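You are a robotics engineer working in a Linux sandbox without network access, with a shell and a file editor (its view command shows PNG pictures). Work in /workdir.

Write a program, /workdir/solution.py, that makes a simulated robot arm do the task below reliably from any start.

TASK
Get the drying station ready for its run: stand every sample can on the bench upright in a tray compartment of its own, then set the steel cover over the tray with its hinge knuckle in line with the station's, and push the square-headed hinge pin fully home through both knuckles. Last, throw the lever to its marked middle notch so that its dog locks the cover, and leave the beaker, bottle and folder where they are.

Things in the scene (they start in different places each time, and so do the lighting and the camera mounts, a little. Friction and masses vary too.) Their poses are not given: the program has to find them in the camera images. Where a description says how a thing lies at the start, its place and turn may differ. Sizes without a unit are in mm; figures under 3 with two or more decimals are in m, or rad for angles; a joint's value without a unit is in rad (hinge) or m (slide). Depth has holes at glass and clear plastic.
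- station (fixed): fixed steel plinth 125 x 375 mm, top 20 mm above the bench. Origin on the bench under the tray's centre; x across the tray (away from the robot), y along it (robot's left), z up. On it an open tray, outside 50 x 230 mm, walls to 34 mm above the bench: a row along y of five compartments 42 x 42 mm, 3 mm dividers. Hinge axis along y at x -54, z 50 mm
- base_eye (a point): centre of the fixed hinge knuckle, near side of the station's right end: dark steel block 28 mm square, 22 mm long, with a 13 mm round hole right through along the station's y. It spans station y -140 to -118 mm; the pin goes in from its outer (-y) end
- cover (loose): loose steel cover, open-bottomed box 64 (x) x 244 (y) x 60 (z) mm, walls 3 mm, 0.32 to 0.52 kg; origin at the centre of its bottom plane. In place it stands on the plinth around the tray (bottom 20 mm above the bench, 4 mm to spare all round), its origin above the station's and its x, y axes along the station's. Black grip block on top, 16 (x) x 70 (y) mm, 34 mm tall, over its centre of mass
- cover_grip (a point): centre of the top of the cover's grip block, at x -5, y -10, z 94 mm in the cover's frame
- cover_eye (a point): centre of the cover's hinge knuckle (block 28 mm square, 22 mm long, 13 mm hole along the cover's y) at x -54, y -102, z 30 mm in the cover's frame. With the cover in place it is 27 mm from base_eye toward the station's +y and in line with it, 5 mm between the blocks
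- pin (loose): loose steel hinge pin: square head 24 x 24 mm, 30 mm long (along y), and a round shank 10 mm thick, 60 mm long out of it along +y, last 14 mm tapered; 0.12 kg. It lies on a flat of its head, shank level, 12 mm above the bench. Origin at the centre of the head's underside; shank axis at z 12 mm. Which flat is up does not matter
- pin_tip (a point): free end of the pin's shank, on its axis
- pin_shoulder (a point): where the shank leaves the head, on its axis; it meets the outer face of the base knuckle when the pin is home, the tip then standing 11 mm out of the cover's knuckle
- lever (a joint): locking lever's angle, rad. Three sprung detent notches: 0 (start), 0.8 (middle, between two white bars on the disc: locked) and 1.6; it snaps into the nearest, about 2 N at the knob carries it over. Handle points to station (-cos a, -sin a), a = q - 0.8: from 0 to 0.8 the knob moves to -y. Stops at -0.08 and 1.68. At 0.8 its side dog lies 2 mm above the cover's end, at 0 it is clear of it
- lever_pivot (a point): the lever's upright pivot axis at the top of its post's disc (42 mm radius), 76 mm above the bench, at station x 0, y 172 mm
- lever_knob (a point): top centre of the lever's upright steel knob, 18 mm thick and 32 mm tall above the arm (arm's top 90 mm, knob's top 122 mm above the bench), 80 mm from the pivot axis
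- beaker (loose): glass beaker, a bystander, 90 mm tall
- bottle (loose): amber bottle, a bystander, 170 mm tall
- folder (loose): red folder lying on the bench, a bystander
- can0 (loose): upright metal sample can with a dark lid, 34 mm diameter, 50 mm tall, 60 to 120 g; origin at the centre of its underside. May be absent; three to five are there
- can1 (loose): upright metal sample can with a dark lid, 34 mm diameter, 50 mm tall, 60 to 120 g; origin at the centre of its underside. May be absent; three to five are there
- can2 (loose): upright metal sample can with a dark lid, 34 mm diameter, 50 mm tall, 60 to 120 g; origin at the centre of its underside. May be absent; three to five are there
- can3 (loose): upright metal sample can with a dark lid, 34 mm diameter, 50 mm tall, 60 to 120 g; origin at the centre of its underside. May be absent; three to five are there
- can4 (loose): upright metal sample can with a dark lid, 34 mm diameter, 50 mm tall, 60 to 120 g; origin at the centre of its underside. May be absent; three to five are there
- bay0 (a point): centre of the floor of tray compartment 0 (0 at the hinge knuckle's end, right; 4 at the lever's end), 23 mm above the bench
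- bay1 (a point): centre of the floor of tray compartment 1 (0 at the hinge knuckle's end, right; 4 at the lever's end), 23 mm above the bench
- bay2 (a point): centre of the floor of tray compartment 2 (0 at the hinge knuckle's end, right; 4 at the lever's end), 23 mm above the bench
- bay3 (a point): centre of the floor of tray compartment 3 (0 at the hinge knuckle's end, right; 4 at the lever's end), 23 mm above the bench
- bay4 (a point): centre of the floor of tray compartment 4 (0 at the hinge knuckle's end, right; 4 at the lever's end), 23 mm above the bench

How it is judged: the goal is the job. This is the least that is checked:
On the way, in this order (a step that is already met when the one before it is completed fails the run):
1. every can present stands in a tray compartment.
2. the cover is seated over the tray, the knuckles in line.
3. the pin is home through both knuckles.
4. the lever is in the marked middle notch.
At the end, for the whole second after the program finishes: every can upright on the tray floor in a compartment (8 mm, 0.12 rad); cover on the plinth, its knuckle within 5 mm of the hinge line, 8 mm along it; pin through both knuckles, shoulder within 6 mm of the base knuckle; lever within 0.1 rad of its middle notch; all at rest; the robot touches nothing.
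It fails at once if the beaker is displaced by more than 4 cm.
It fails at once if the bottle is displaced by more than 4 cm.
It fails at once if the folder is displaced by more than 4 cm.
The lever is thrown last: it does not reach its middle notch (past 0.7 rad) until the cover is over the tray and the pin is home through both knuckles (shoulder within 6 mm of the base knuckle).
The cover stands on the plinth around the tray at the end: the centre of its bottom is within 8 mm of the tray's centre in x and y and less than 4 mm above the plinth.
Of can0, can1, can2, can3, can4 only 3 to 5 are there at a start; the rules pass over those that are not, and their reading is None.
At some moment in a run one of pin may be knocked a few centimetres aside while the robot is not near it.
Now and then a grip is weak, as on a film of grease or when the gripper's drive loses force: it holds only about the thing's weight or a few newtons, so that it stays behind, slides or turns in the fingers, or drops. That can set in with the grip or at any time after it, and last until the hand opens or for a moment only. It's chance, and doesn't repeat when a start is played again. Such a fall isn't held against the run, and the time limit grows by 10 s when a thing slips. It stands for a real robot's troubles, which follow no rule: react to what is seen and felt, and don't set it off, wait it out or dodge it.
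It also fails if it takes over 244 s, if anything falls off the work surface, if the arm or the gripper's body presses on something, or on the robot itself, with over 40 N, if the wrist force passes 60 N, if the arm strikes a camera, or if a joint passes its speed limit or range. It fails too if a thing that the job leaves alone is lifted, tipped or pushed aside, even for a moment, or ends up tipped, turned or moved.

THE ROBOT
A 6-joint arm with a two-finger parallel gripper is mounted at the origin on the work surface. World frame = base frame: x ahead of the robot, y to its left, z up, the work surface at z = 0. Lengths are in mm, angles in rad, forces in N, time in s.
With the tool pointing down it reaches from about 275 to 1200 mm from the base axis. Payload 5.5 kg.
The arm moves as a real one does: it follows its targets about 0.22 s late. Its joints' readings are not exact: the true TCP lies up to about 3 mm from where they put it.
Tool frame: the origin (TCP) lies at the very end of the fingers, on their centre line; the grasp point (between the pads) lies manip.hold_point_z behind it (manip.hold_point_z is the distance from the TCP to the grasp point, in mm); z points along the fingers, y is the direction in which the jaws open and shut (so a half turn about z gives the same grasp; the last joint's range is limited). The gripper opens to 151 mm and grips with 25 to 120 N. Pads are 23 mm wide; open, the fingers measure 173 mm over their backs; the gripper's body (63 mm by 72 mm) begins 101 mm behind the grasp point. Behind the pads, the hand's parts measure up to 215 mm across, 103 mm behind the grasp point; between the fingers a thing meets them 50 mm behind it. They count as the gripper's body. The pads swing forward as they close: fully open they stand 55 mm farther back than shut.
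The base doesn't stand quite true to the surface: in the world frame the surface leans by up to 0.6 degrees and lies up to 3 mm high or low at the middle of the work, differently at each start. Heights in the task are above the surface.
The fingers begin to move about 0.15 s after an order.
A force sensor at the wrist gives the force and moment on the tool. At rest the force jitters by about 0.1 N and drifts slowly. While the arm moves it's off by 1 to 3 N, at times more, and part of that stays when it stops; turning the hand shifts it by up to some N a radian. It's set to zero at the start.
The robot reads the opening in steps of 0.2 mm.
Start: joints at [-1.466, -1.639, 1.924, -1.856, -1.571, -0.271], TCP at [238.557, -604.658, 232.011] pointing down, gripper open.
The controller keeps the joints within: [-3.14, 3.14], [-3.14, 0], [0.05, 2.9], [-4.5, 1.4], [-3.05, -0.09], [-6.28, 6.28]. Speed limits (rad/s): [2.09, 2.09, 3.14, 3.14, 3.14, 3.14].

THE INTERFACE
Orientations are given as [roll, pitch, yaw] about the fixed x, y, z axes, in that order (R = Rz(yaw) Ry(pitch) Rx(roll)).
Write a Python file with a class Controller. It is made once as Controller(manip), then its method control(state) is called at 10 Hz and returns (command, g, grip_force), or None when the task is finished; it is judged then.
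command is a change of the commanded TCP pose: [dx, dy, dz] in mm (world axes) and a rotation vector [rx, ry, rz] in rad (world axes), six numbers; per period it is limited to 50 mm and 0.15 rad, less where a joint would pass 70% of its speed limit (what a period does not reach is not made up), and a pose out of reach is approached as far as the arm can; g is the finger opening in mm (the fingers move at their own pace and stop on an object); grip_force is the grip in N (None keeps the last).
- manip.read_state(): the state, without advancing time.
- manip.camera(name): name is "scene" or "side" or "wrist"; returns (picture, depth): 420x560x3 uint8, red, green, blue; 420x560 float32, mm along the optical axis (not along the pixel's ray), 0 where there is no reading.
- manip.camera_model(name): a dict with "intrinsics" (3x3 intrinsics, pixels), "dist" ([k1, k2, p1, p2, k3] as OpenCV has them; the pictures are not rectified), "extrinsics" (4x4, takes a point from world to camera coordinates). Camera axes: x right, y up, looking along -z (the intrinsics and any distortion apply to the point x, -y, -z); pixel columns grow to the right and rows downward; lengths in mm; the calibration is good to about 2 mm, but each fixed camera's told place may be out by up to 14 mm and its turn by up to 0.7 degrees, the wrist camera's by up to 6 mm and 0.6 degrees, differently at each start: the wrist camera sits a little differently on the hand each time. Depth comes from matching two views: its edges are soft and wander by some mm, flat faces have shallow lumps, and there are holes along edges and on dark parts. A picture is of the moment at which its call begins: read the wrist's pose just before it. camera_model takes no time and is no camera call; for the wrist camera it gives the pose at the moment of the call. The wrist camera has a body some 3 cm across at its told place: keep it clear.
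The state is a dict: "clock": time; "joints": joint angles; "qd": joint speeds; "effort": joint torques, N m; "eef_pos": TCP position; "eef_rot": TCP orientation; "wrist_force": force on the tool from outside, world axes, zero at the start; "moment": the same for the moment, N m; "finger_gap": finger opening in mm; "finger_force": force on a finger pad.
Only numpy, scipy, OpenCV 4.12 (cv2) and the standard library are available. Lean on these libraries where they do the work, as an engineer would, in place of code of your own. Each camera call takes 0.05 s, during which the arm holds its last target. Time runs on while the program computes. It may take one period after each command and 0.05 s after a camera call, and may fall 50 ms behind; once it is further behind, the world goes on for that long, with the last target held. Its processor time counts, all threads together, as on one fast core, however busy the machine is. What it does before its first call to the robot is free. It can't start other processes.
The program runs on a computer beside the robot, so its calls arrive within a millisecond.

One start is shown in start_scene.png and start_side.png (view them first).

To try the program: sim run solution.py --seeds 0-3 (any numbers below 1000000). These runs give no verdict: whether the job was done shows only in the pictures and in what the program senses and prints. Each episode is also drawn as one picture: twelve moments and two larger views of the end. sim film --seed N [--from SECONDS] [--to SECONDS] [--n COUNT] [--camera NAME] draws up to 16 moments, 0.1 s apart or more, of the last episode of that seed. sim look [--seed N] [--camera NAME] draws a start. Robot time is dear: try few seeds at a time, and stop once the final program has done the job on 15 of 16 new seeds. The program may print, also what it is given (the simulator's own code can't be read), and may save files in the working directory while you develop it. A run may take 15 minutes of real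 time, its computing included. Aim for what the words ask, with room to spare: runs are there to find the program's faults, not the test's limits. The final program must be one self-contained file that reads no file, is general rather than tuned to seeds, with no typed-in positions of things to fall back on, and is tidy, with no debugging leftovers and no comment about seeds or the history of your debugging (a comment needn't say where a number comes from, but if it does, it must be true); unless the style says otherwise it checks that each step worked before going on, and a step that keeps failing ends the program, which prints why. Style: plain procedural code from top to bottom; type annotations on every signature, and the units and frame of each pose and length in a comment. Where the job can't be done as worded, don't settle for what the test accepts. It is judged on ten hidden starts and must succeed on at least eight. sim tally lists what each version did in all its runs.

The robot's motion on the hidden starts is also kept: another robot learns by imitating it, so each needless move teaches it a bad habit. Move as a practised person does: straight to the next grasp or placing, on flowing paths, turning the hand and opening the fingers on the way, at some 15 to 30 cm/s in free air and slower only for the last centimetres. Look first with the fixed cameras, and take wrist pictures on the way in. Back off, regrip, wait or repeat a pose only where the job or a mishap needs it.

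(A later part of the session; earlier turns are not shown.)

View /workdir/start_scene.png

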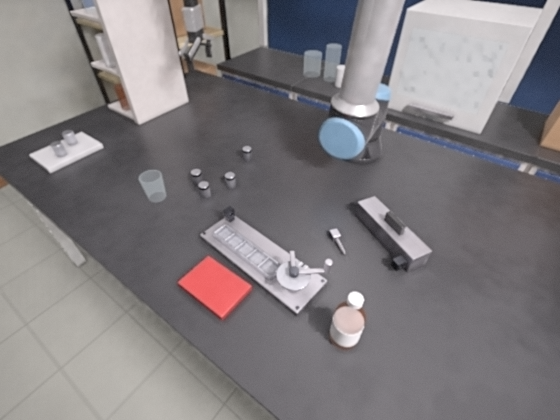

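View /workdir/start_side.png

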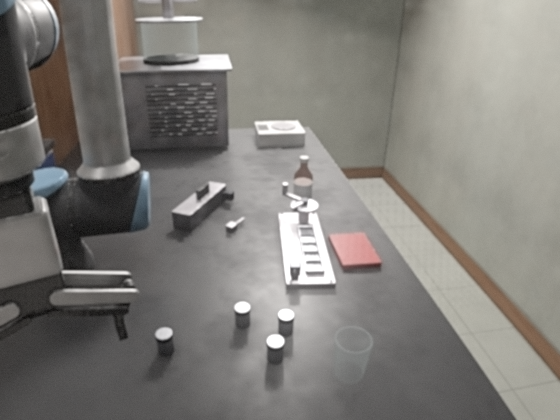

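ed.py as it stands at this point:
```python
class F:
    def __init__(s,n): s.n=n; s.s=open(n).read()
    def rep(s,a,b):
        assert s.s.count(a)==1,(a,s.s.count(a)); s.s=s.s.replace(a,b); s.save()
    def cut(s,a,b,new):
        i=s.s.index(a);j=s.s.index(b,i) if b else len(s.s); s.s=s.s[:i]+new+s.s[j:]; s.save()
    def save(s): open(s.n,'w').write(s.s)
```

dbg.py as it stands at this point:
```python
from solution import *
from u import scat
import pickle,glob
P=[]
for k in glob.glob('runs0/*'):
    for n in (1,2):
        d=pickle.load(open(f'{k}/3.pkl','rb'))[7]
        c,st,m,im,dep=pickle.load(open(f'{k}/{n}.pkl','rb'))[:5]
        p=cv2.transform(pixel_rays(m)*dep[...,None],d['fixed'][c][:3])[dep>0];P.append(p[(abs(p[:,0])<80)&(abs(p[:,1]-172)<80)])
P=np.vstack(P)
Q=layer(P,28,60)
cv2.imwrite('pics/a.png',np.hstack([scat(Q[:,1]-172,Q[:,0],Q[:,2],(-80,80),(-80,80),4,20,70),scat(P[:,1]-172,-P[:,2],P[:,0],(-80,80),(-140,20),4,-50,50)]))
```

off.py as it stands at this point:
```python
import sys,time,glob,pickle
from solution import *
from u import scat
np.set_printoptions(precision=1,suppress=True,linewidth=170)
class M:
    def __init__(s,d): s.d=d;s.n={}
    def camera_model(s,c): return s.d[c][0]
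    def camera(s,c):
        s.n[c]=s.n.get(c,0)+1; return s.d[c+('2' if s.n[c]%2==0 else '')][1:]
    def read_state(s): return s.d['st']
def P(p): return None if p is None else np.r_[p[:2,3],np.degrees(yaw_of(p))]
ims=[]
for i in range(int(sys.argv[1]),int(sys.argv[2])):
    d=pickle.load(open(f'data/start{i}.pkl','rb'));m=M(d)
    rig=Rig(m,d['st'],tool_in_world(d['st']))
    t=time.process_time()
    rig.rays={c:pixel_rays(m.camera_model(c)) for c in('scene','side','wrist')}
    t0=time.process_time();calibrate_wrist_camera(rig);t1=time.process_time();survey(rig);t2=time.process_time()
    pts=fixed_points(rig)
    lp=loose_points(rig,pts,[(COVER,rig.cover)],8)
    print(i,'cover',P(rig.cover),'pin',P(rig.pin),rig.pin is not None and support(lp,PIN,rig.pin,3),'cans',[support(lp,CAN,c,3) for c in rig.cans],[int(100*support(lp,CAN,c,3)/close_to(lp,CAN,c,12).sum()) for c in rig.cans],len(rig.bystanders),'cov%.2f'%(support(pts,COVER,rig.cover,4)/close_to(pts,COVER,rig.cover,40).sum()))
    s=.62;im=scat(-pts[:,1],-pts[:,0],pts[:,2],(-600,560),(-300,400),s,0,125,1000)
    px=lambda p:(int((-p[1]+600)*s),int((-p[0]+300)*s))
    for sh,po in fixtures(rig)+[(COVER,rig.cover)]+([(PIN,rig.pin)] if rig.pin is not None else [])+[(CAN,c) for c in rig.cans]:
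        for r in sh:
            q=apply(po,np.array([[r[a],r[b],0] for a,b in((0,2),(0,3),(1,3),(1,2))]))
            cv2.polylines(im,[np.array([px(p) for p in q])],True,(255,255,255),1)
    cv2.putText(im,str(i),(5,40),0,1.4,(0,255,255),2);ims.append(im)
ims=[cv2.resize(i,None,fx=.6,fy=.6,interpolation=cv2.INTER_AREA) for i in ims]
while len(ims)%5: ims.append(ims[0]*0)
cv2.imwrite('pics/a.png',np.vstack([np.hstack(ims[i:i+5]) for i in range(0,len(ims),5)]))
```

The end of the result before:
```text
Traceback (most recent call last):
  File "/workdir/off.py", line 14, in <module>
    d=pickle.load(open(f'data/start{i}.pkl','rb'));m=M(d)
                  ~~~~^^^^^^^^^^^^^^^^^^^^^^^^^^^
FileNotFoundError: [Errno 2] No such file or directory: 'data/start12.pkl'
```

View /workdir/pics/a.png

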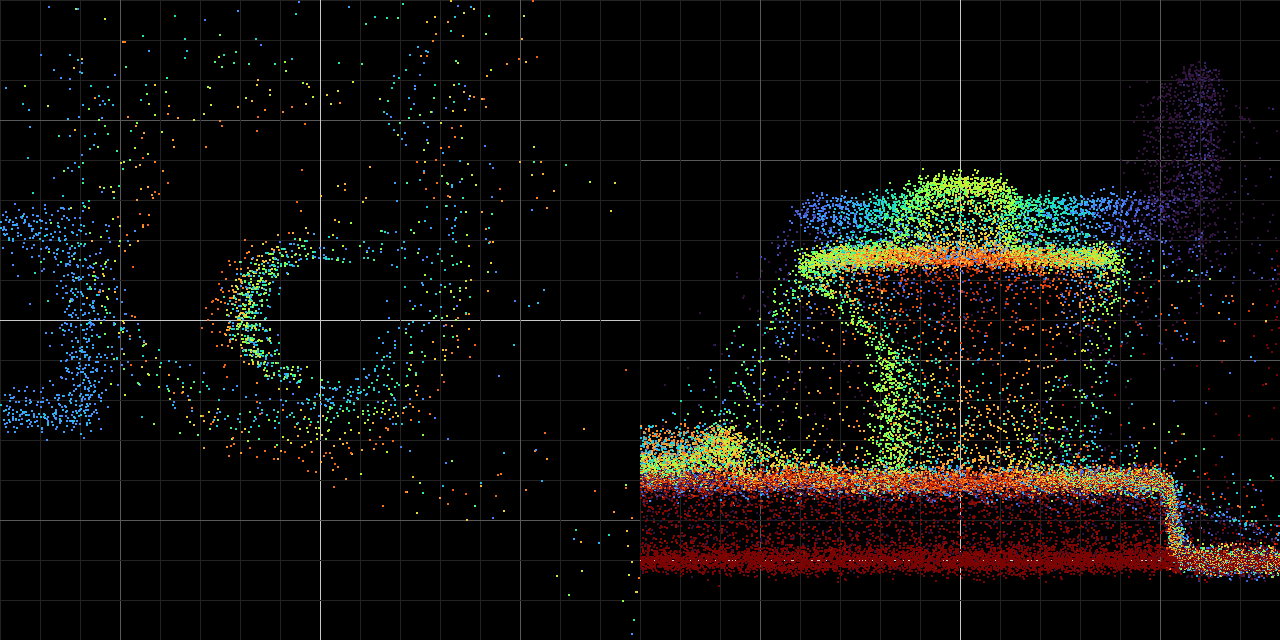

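```bash
cd /workdir; OMP_NUM_THREADS=1 python3 off.py 13 49
```

View /workdir/pics/a.png

```text
13 cover [-139.4  380.1  175.4] pin [-139.    52.1    9.5] 188 cans [517, 525, 316] [76, 85, 67] 3 cov0.85
Traceback (most recent call last):
  File "/workdir/off.py", line 18, in <module>
    t0=time.process_time();calibrate_wrist_camera(rig);t1=time.process_time();survey(rig);t2=time.process_time()
                                                                              ~~~~~~^^^^^
  File "/workdir/solution.py", line 612, in survey
    find_loose_things(rig, points, False)
    ~~~~~~~~~~~~~~~~~^^^^^^^^^^^^^^^^^^^^
  File "/workdir/solution.py", line 622, in find_loose_things
    rig.cover = find_cover(rig, points, fallen)
                ~~~~~~~~~~^^^^^^^^^^^^^^^^^^^^^
  File "/workdir/solution.py", line 501, in find_cover
    raise GiveUp("the cover has fallen over and cannot be gripped by its block")
solution.GiveUp: the cover has fallen over and cannot be gripped by its block
```

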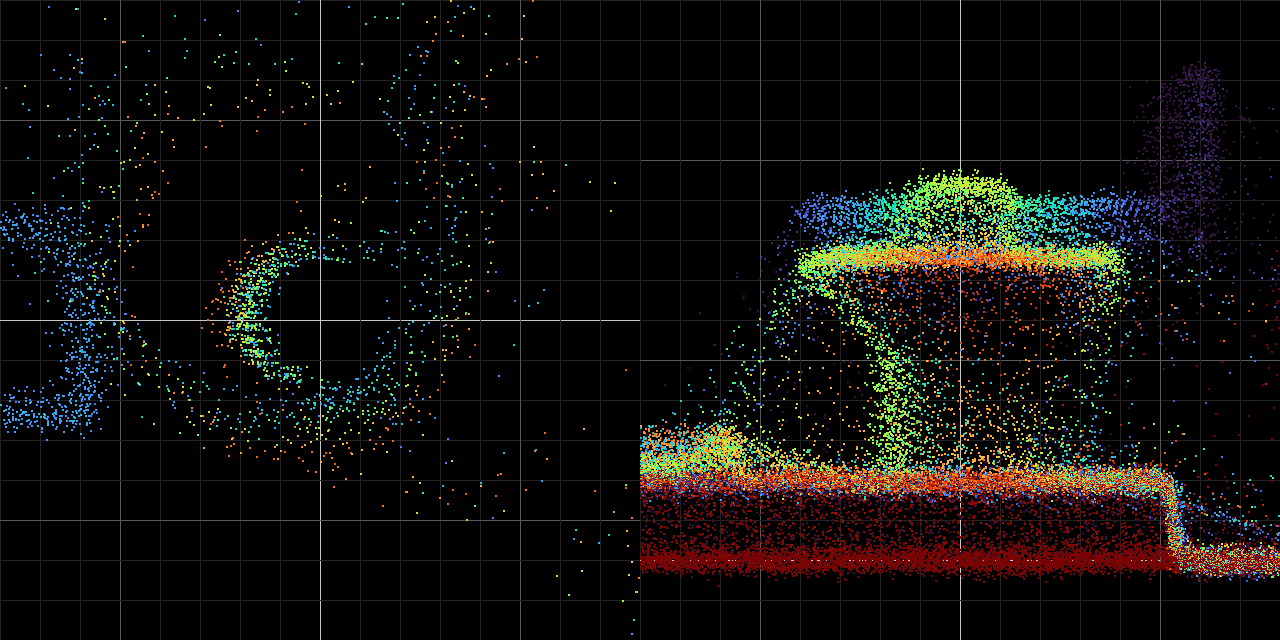

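```bash
cd /workdir; python3 - <<'E'
from ed import F
o=F('off.py')
o.rep("survey(rig);t2=time.process_time()","\n    try: survey(rig)\n    except GiveUp as e: print('FAIL',e);rig.cover=pose_at(300,0) if rig.cover is None else rig.cover")
E
OMP_NUM_THREADS=1 python3 off.py 13 49
```

View /workdir/pics/a.png

```text
13 cover [-139.4  380.1  175.4] pin [-139.    52.1    9.5] 188 cans [517, 525, 316] [76, 85, 67] 3 cov0.85
FAIL the cover has fallen over and cannot be gripped by its block
14 cover [300.   0.   0.] pin None False cans [] [] 3 cov0.00
15 cover [-248.5  189.   169.6] pin [-162.9   68.    21.2] 141 cans [472, 461, 374, 329, 334] [74, 73, 72, 69, 75] 3 cov0.88
16 cover [-314.3  369.4  174.1] pin [-185.2  -86.6   14.7] 174 cans [571, 432, 418, 293, 309] [84, 78, 81, 66, 69] 3 cov0.81
17 cover [-189.4  308.3  168.3] pin [-136.6 -115.6   20.6] 204 cans [430, 485, 447, 386, 370] [73, 86, 81, 71, 82] 3 cov0.83
18 cover [-321.3  225.7  144.7] pin [-269.3   79.    -5.2] 167 cans [445, 271, 311, 281, 252] [72, 57, 65, 63, 61] 3 cov0.89
19 cover [-80.  347.1 129.3] pin [-148.8  190.    46.6] 80 cans [472, 379, 354, 289, 289] [87, 75, 75, 61, 71] 3 cov0.78
20 cover [-180.4  299.   113.5] pin [-279.4  -98.3  -67.6] 206 cans [555, 323, 407, 283] [81, 70, 80, 72] 3 cov0.79
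21 cover [-183.1  315.5  172.9] pin None False cans [327, 309, 216, 28] [64, 69, 59, 32] 3 cov0.77
22 cover [-272.4  371.8  147.8] pin [-146.8   21.6    1. ] 56 cans [250, 295, 108, -5] [49, 60, 27, -4] 3 cov0.69
23 cover [-160.2  301.   114.5] pin [-255.4  -36.4  -62.7] 124 cans [435, 396, 226, 314, 328] [71, 75, 49, 64, 75] 3 cov0.84
24 cover [-267.2  370.7  139.3] pin [-166.9    7.3  -53.3] 202 cans [546, 428, 358] [81, 74, 67] 3 cov0.79
25 cover [-295.6  461.6  144.7] pin [-204.7  140.2  -14.3] 178 cans [521, 409, 352, 286] [80, 72, 69, 63] 3 cov0.86
26 cover [-248.5  285.3  163.5] pin [ -67.5 -280.9   31.7] 179 cans [473, 444, 355, 292] [80, 88, 76, 77] 3 cov0.84
27 cover [-293.6  312.4  136.3] pin [-145.1  -71.4   -1.1] 195 cans [480, 358, 394, 387, 322] [84, 73, 79, 80, 70] 3 cov0.79
28 cover [-164.4  349.9  163.6] pin [-195.4  -98.7   -5.7] 146 cans [465, 430, 434, 374, 358] [81, 86, 82, 80, 76] 3 cov0.85
29 cover [-169.3  224.4  151.5] pin [-154.   -69.4   32. ] 130 cans [445, 393, 285, 245, 274] [74, 67, 56, 50, 63] 3 cov0.73
30 cover [-257.1  233.   152.8] pin [-190.  -189.4   34.9] 182 cans [478, 443, 328, 375] [79, 79, 66, 75] 3 cov0.81
31 cover [-328.8  373.7  151.5] pin [-208.8   26.8  -21. ] 98 cans [298, 367, 251, 170, -221] [51, 65, 52, 36, -57] 3 cov0.56
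32 cover [-351.6  367.7  152.4] pin [-170.5  190.1  -49.2] 170 cans [446, 355, 264] [90, 76, 66] 3 cov0.80
33 cover [-137.9  292.2  160.1] pin [-169.    10.    -8.2] 157 cans [235, 448, 361, 291, 240] [39, 81, 72, 63, 59] 3 cov0.85
34 cover [-224.1  283.4  125. ] pin [-151.5 -128.4   17.8] 199 cans [420, 273, 184] [74, 60, 49] 3 cov0.83
35 cover [-158.9  305.1  164.3] pin [-153.5  -97.4   13. ] 179 cans [462, 381, 378] [84, 74, 79] 3 cov0.83
36 cover [-301.8  378.3  167.4] pin [-157.1  154.1   46.2] 199 cans [345, 372, 391, 290] [64, 68, 79, 68] 3 cov0.88
37 cover [-325.6  259.6  133.8] pin [-252.6   63.4  -27.9] 162 cans [412, 378, 375, 326, 248] [74, 76, 79, 70, 63] 3 cov0.82
38 cover [-170.4  393.4  141.9] pin [-158.1  206.8   61.7] 104 cans [437, 419, 317] [80, 83, 71] 3 cov0.85
39 cover [-224.4  227.6  154.7] pin [-186.9   32.1  -20. ] 177 cans [456, 464, 393] [76, 89, 77] 3 cov0.79
40 cover [-153.6  355.3  137.7] pin [-25.9 290.9  60.3] 148 cans [387, 290, 349] [80, 61, 74] 3 cov0.82
41 cover [-306.8  339.8  174.1] pin [-176.    16.7   41.8] 175 cans [456, 392, 361, 390, 303] [79, 71, 68, 81, 68] 3 cov0.84
42 cover [-292.4  413.9  174.1] pin [-144.5  -18.7   -0.1] 143 cans [447, 334, 358] [85, 69, 79] 3 cov0.87
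43 cover [-145.2  342.4  149. ] pin [-191.5  -47.6  -42.9] 159 cans [394, 377, 406, 214, 320] [72, 73, 78, 53, 76] 3 cov0.88
44 cover [-177.4  233.6  137.9] pin [-125.2  -65.6   19.3] 194 cans [492, 330, 388, 325] [77, 60, 73, 68] 3 cov0.80
45 cover [-180.2  262.4  141.6] pin [-200.4    4.4  -17.3] 168 cans [300, 222, 362, 331] [57, 45, 73, 68] 3 cov0.82
46 cover [-70.1 396.  164.2] pin [-218.5  300.4   -4.4] 83 cans [348, 326, 138] [67, 63, 37] 3 cov0.71
47 cover [-129.   370.4  106.6] pin [-135.6  237.1  -48.6] 134 cans [473, 364, 206] [78, 66, 48] 3 cov0.65
48 cover [-167.6  485.7  158.2] pin [-162.    69.8  -29.9] 197 cans [552, 466, 449, 368, 332] [84, 82, 81, 75, 71] 3 cov0.81
```

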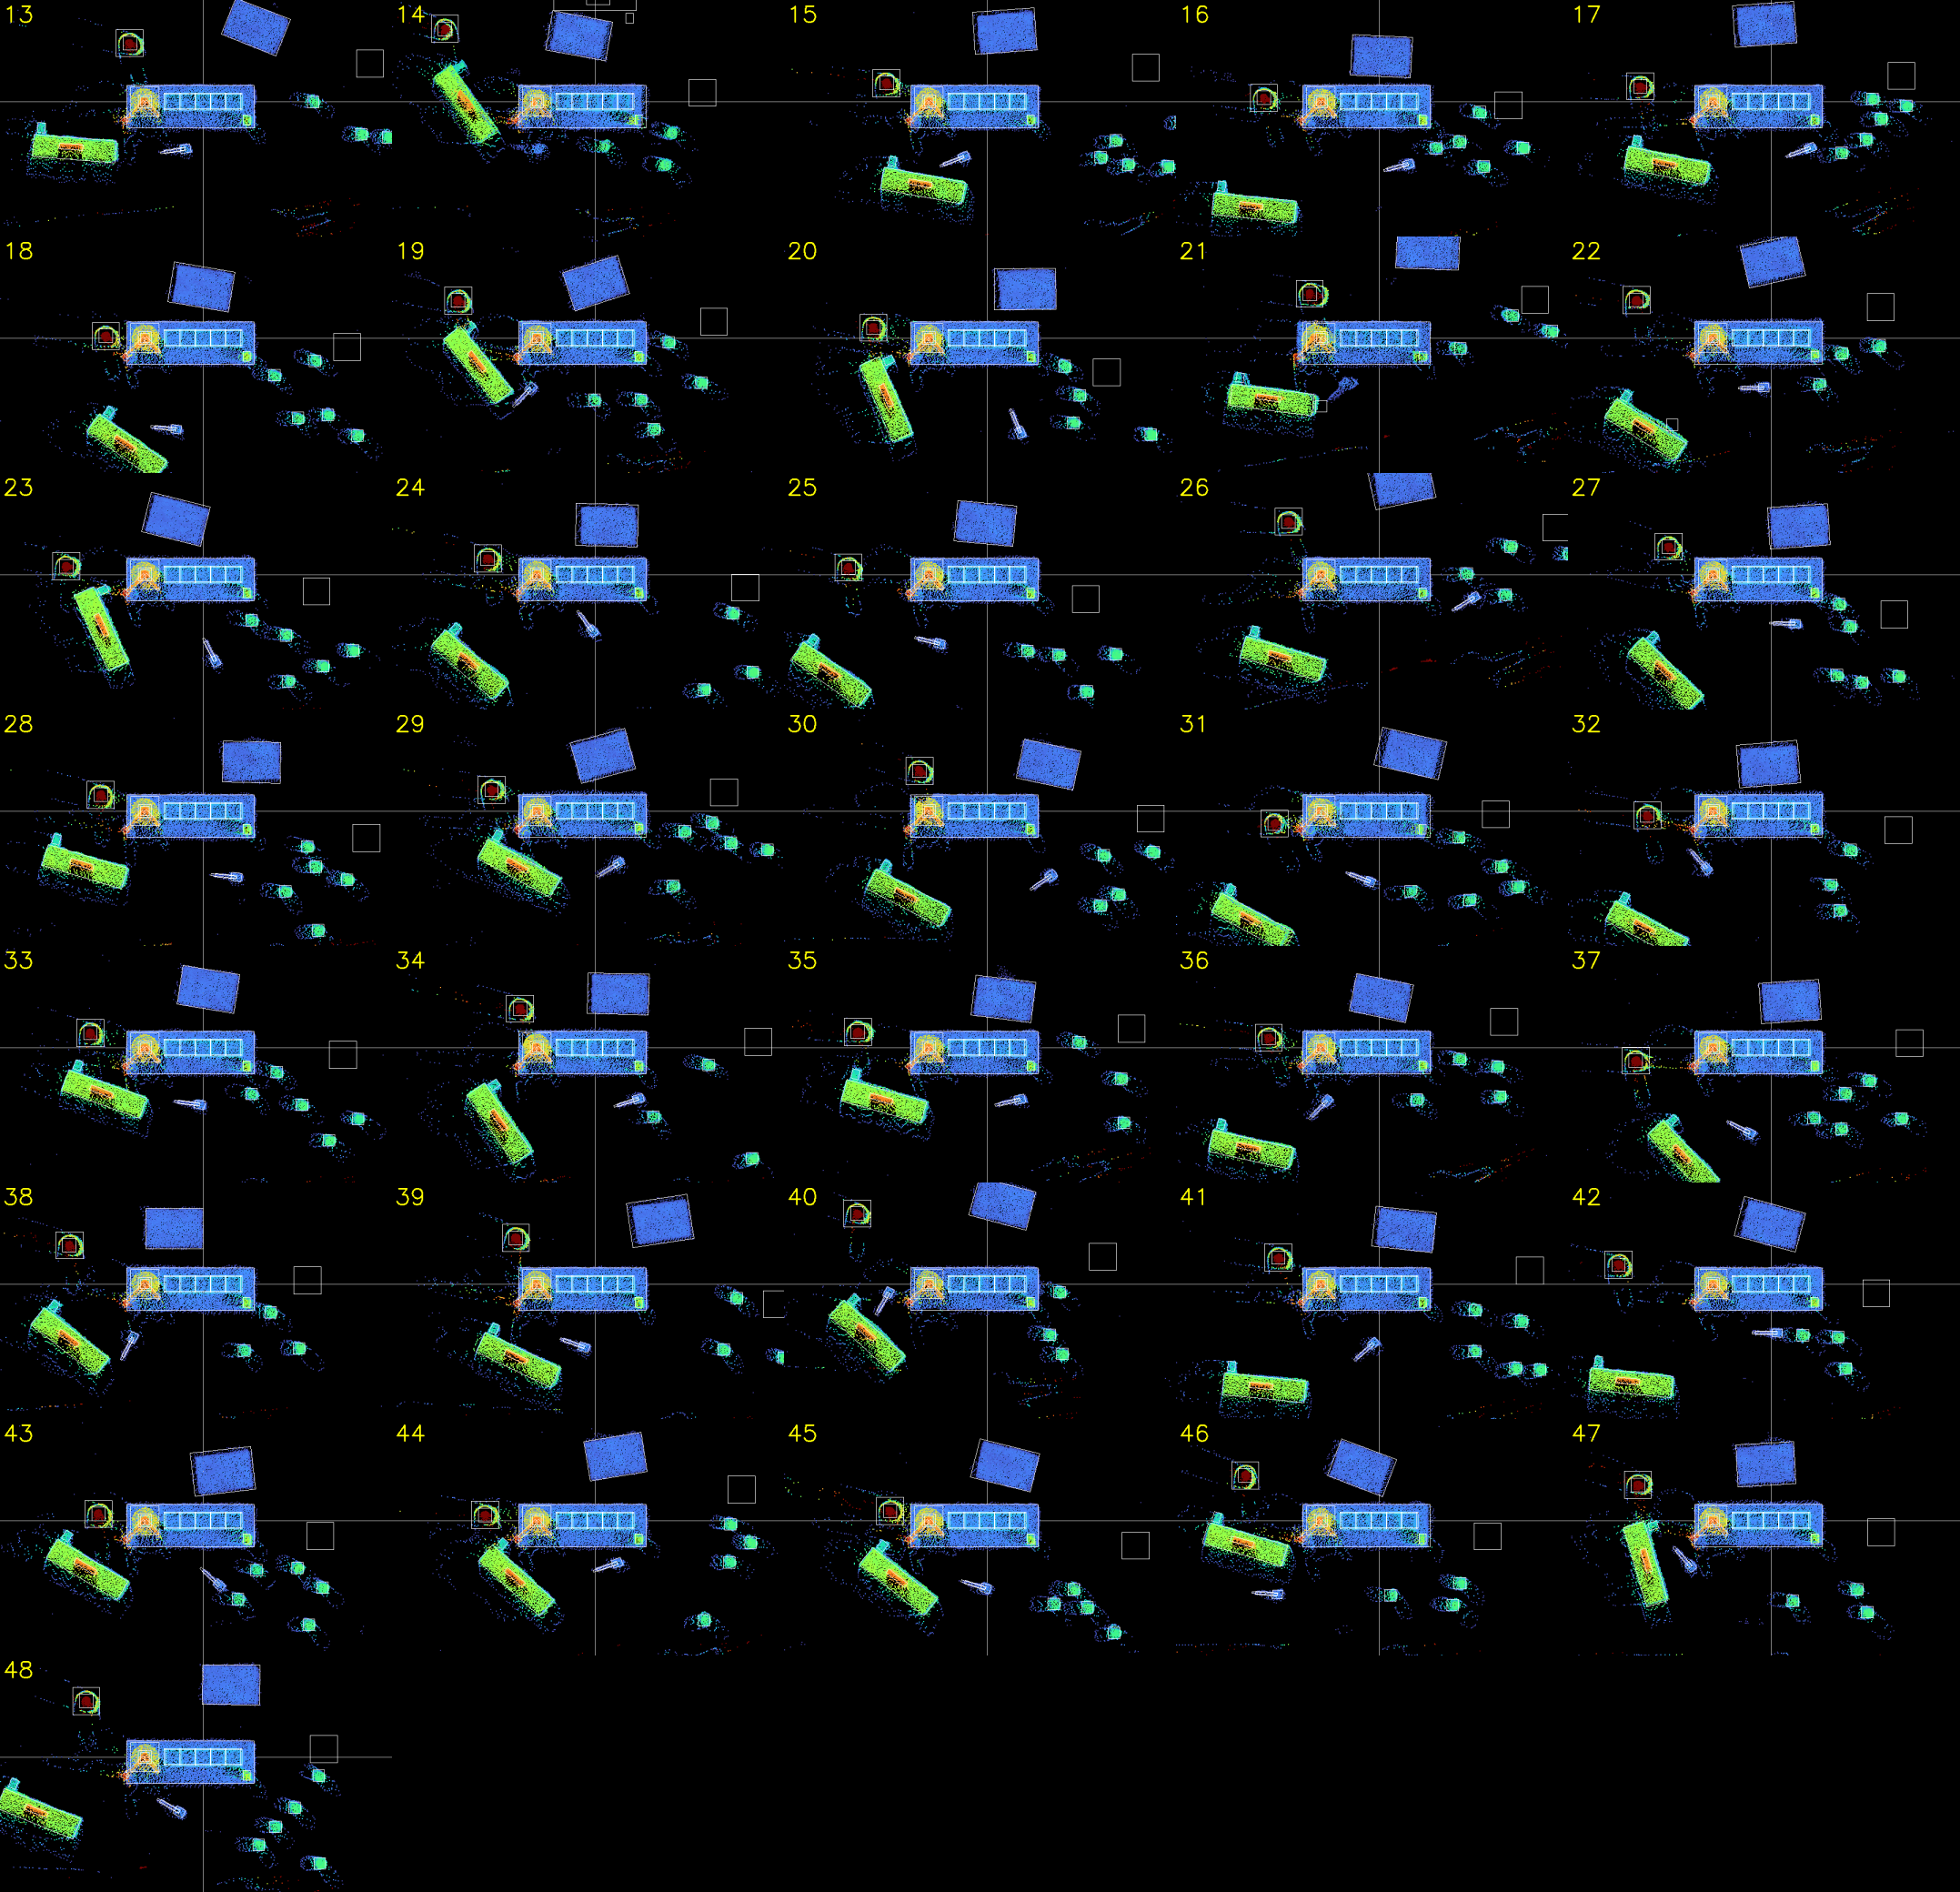

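```bash
cd /workdir; cat > dbg.py <<'E'
exec(open('off.py').read().split('ims=[]')[0])
ims=[]
for i in [i for i in range(49) if i!=12]:
    d=pickle.load(open(f'data/start{i}.pkl','rb'));m=M(d)
    rig=Rig(m,d['st'],tool_in_world(d['st']))
    rig.rays={c:pixel_rays(m.camera_model(c)) for c in('scene','side','wrist')}
    try: survey(rig)
    except GiveUp: pass
    out=[];row=[]
    for c in('scene','side'):
        p=cloud(rig,c,d[c][2],rig.fixed[c])[d[c][2]>0];p=p[in_work_area(apply(rig.frame,p))]
        s=fit(p,STATION,pose_at(),SLIDE,10)
        if c=='scene':
            lp=loose_points(rig,p,[],8);cov=best_fit(lp,COVER,slab_guesses(layer(lp,54,100),(0,0)),SLIDE,20,4);cans=[k for k in find_cans(without(lp,[(COVER,cov)],15))];a=[cov]+cans[:1]
        else: b=[fit(layer(p,7,200),COVER,cov,SLIDE,30)]+[fit(layer(p,7,200),CAN,k,SLIDE_ROUND,25) for k in cans[:1]]
        out+=[P(s),round(float(np.median(layer(p[close_to(p,STATION[:1],pose_at(),8)],14,26)[:,2])),1)]
        q=layer(p,7,130);row.append(scat(-q[:,1],-q[:,0],q[:,2],(-520,450),(-100,400),1,0,125,100))
    print(i,*out,[np.r_[(y-x)[:2,3]] for x,y in zip(a,b)],len(cans))
    if i in(14,21,22,31): ims.append(np.hstack(row))
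cv2.imwrite('pics/a.png',np.vstack(ims))
E
OMP_NUM_THREADS=1 python3 dbg.py | sed 's/array//g'
```

View /workdir/pics/a.png

```text
0 [ 0.4 -0.2  0.1] 20.2 [ 1.2 -0.   0.5] 19.8 [([-1.1, -1.1]), ([ 3.2, -1.2])] 5
1 [ 0.1  0.2 -0.1] 20.4 [ 1.6 -0.1  0.3] 20.3 [([-3.6, -0.9]), ([ 4.7, -2.4])] 4
2 [ 0.   0.1 -0.2] 20.4 [ 0.6 -0.9  0.3] 20.2 [([3.3, 1.7]), ([-3. ,  3.3])] 4
3 [0.2 0.7 0. ] 20.6 [-0.5  0.2  0.2] 20.1 [([-2.9, -0.5]), ([-0.8, -1.6])] 4
4 [ 0.2  0.3 -0.2] 20.4 [-0.4 -0.5 -0.5] 19.8 [([-1.1,  0.2]), ([-2.3, -1.9])] 3
5 [ 0.2 -0.1  0. ] 20.6 [-0.4 -0.2 -0. ] 19.8 [([ 1.2, -1.3]), ([0.3, 1.9])] 5
6 [-0.1 -0.2 -0.2] 20.5 [-0.3 -0.1  0. ] 20.4 [([-0.3,  0.8]), ([-2.6,  2.1])] 5
7 [ 0.1  0.2 -0. ] 20.3 [ 0.2 -0.2  0.5] 20.5 [([-3.9, -2.2]), ([ 4.6, -1.4])] 4
8 [ 0.3 -0.7 -0.1] 20.1 [-0.7  0.5  0.3] 20.2 [([-1.9, -0.7]), ([-0.1, -0.1])] 5
9 [1.3 0.3 0.2] 20.3 [ 0.6 -0.3 -0.4] 20.4 [([0.2, 0.3]), ([-2.2, -1.9])] 5
10 [ 0.1  0.2 -0.1] 20.4 [ 0.8 -0.8  0.2] 20.0 [([-2.7, -1.7]), ([-0.8,  0.7])] 4
11 [-0.   0.  -0.2] 20.2 [ 1.1  0.1 -0.1] 20.2 [([-2. , -1.1]), ([ 1.5, -0.1])] 4
13 [0.3 0.  0.1] 20.4 [-1.2 -0.7 -0.4] 20.4 [([-1.3, -1.3]), ([-4.3,  3.3])] 3
14 [ 0.3  0.  -0. ] 19.8 [-1.   6.2  0.1] 20.4 [([ 1.3, 13.8]), ([-1.8, 17.3])] 3
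15 [ 0.2 -0.3 -0.2] 20.4 [-1.2 -1.1  0.5] 20.0 [([-1.5,  0.2]), ([-2.9,  0.2])] 5
16 [ 0.2  0.8 -0.1] 20.3 [-0.2 -0.1  0.1] 20.6 [([-2.3,  0. ]), ([ 0.7, -4.8])] 5
17 [0.1 0.1 0. ] 20.1 [-0.2 -0.1 -0. ] 20.2 [([-3.5, -2.1]), ([1.6, 2. ])] 5
18 [-0.1  0.4 -0.1] 20.3 [ 0.8 -0.4 -0. ] 20.7 [([-0.5, -1.7]), ([-0.1,  3.9])] 5
19 [ 0.5 -0.3 -0.1] 20.1 [-0.3 -0.1 -0.1] 20.7 [([-1.1, -0.7]), ([-1.7,  3.6])] 5
20 [ 0.3  0.1 -0. ] 20.5 [-1.4  0.7  0.1] 19.7 [([-3.8, -0. ]), ([-4.5,  0.1])] 4
21 [0.1 8.  0.1] 20.5 [-0.4  0.2 -0.3] 20.5 [([  0.3, -16.1]), ([ -0.6, -15.8])] 6
22 [0.4 0.6 0.1] 20.6 [5.6 0.5 0.1] 20.4 [([ 8.9, -4.2]), ([ 8.5, -1.1])] 3
23 [ 0.1 -0.   0.1] 20.6 [ 1.2 -0.3 -0.5] 20.5 [([ 2.2, -1.6]), ([-0.3,  1.5])] 5
24 [ 0.4 -0.1 -0.1] 20.7 [ 1.  -0.5 -0.2] 19.7 [([4.7, 0. ]), ([-0.7,  3.7])] 3
25 [ 0.   0.2 -0. ] 20.2 [-0.  -0.2 -0.3] 20.7 [([-0.8, -0.7]), ([4.6, 0.6])] 4
26 [ 0.4 -0.2 -0.3] 20.5 [-0.  -0.2  0. ] 20.2 [([ 1.9, -1.9]), ([ 1.3, -1.6])] 4
27 [0.6 0.2 0.1] 20.8 [-1.4  0.1 -0.1] 19.9 [([-4.3, -3. ]), ([1. , 0.8])] 5
28 [ 0.3 -0.3 -0.1] 20.4 [-0.3 -0.1  0.1] 20.0 [([-3.2, -1.5]), ([ 3.5, -1.2])] 5
29 [0.2 0.1 0. ] 20.5 [ 6.3  0.  -0.2] 20.2 [([7.1, 1.1]), ([8.1, 1.1])] 5
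30 [0.4 3.1 0. ] 20.4 [0.3 0.2 0.1] 20.7 [([-2.7, -5. ]), ([ 0.9, -4.2])] 4
31 [ 0.3  0.  -0.1] 20.2 [ 1.8 10.  -0.7] 20.2 [([ 4.6, 18.5]), ([-5. ,  1.1])] 5
32 [0.8 0.2 0.2] 20.1 [5.1 0.7 0.4] 20.3 [([4. , 3.2]), ([ 1.2, -1.1])] 3
33 [ 0.3 -0.1  0.1] 20.5 [-0.3 -0.3  0.1] 19.6 [([-0.8, -1.1]), ([-0.6,  1.3])] 5
34 [ 0.7  0.9 -0.1] 20.7 [ 0.4 -0.5 -0.3] 20.3 [([-0.2, -3.8]), ([ 3.6, -0.2])] 3
35 [ 0.3  0.  -0.1] 20.4 [ 1.8 -0.7 -0.3] 19.1 [([ 4.3, -3.5]), ([-0.1,  0. ])] 3
36 [ 0.1  0.4 -0.2] 20.5 [ 1.9 -0.3  0.2] 20.1 [([ 0.7, -0.5]), ([ 3.2, -2. ])] 4
37 [ 0.6  0.1 -0.1] 20.4 [ 0.6 -0.3 -0.1] 20.1 [([1.4, 2.1]), ([ 0.1, -0.4])] 5
38 [ 0.3 -0.2  0.1] 20.5 [-1.3 -0.4  0.2] 21.2 [([3.7, 0.3]), ([-2.8,  1.1])] 3
39 [ 0.4 -0.5 -0.1] 20.8 [-0.1 -0.6  0.2] 20.7 [([-3.2, -2.1]), ([1. , 0.9])] 3
40 [-0.1 -0.6 -0.2] 20.4 [ 1.4 -0.4 -0.4] 19.9 [([ 3.5, -1.3]), ([-1.8,  3.6])] 3
41 [-0.1  0.7 -0. ] 20.4 [-0.2 -0.1  0.1] 19.9 [([2.5, 1.6]), ([-2.3,  0. ])] 5
42 [ 0.4 -0.   0.2] 20.5 [ 0.5 -0.5  0.3] 20.4 [([-3.1, -1.3]), ([-2.1,  1.4])] 3
43 [0.4 0.5 0.1] 20.5 [ 0.  -0.5 -0.1] 19.5 [([-2.2, -1.2]), ([1.7, 0.2])] 5
44 [ 0.2  0.3 -0.2] 20.6 [-0.5  0.2 -0.6] 20.0 [([1.7, 1.2]), ([-3.4,  2. ])] 4
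45 [0.4 0.4 0.2] 20.4 [-0.6 -1.  -0.3] 20.6 [([5.3, 0.7]), ([-6.8,  5. ])] 4
46 [0.6 0.1 0.1] 20.7 [-0.5  8.4  0.4] 20.3 [([-2.5,  7.5]), ([ 0.1, 11.4])] 3
47 [ 0.4  0.6 -0.2] 20.4 [ 5.6 -0.3 -0.1] 20.2 [([ 7.8, -2.3]), ([4.4, 0.1])] 3
48 [ 0.2  0.7 -0. ] 20.5 [ 0.1 -0.2 -0.2] 20.8 [([0.4, 1.9]), ([-0.4, -0.1])] 5
```

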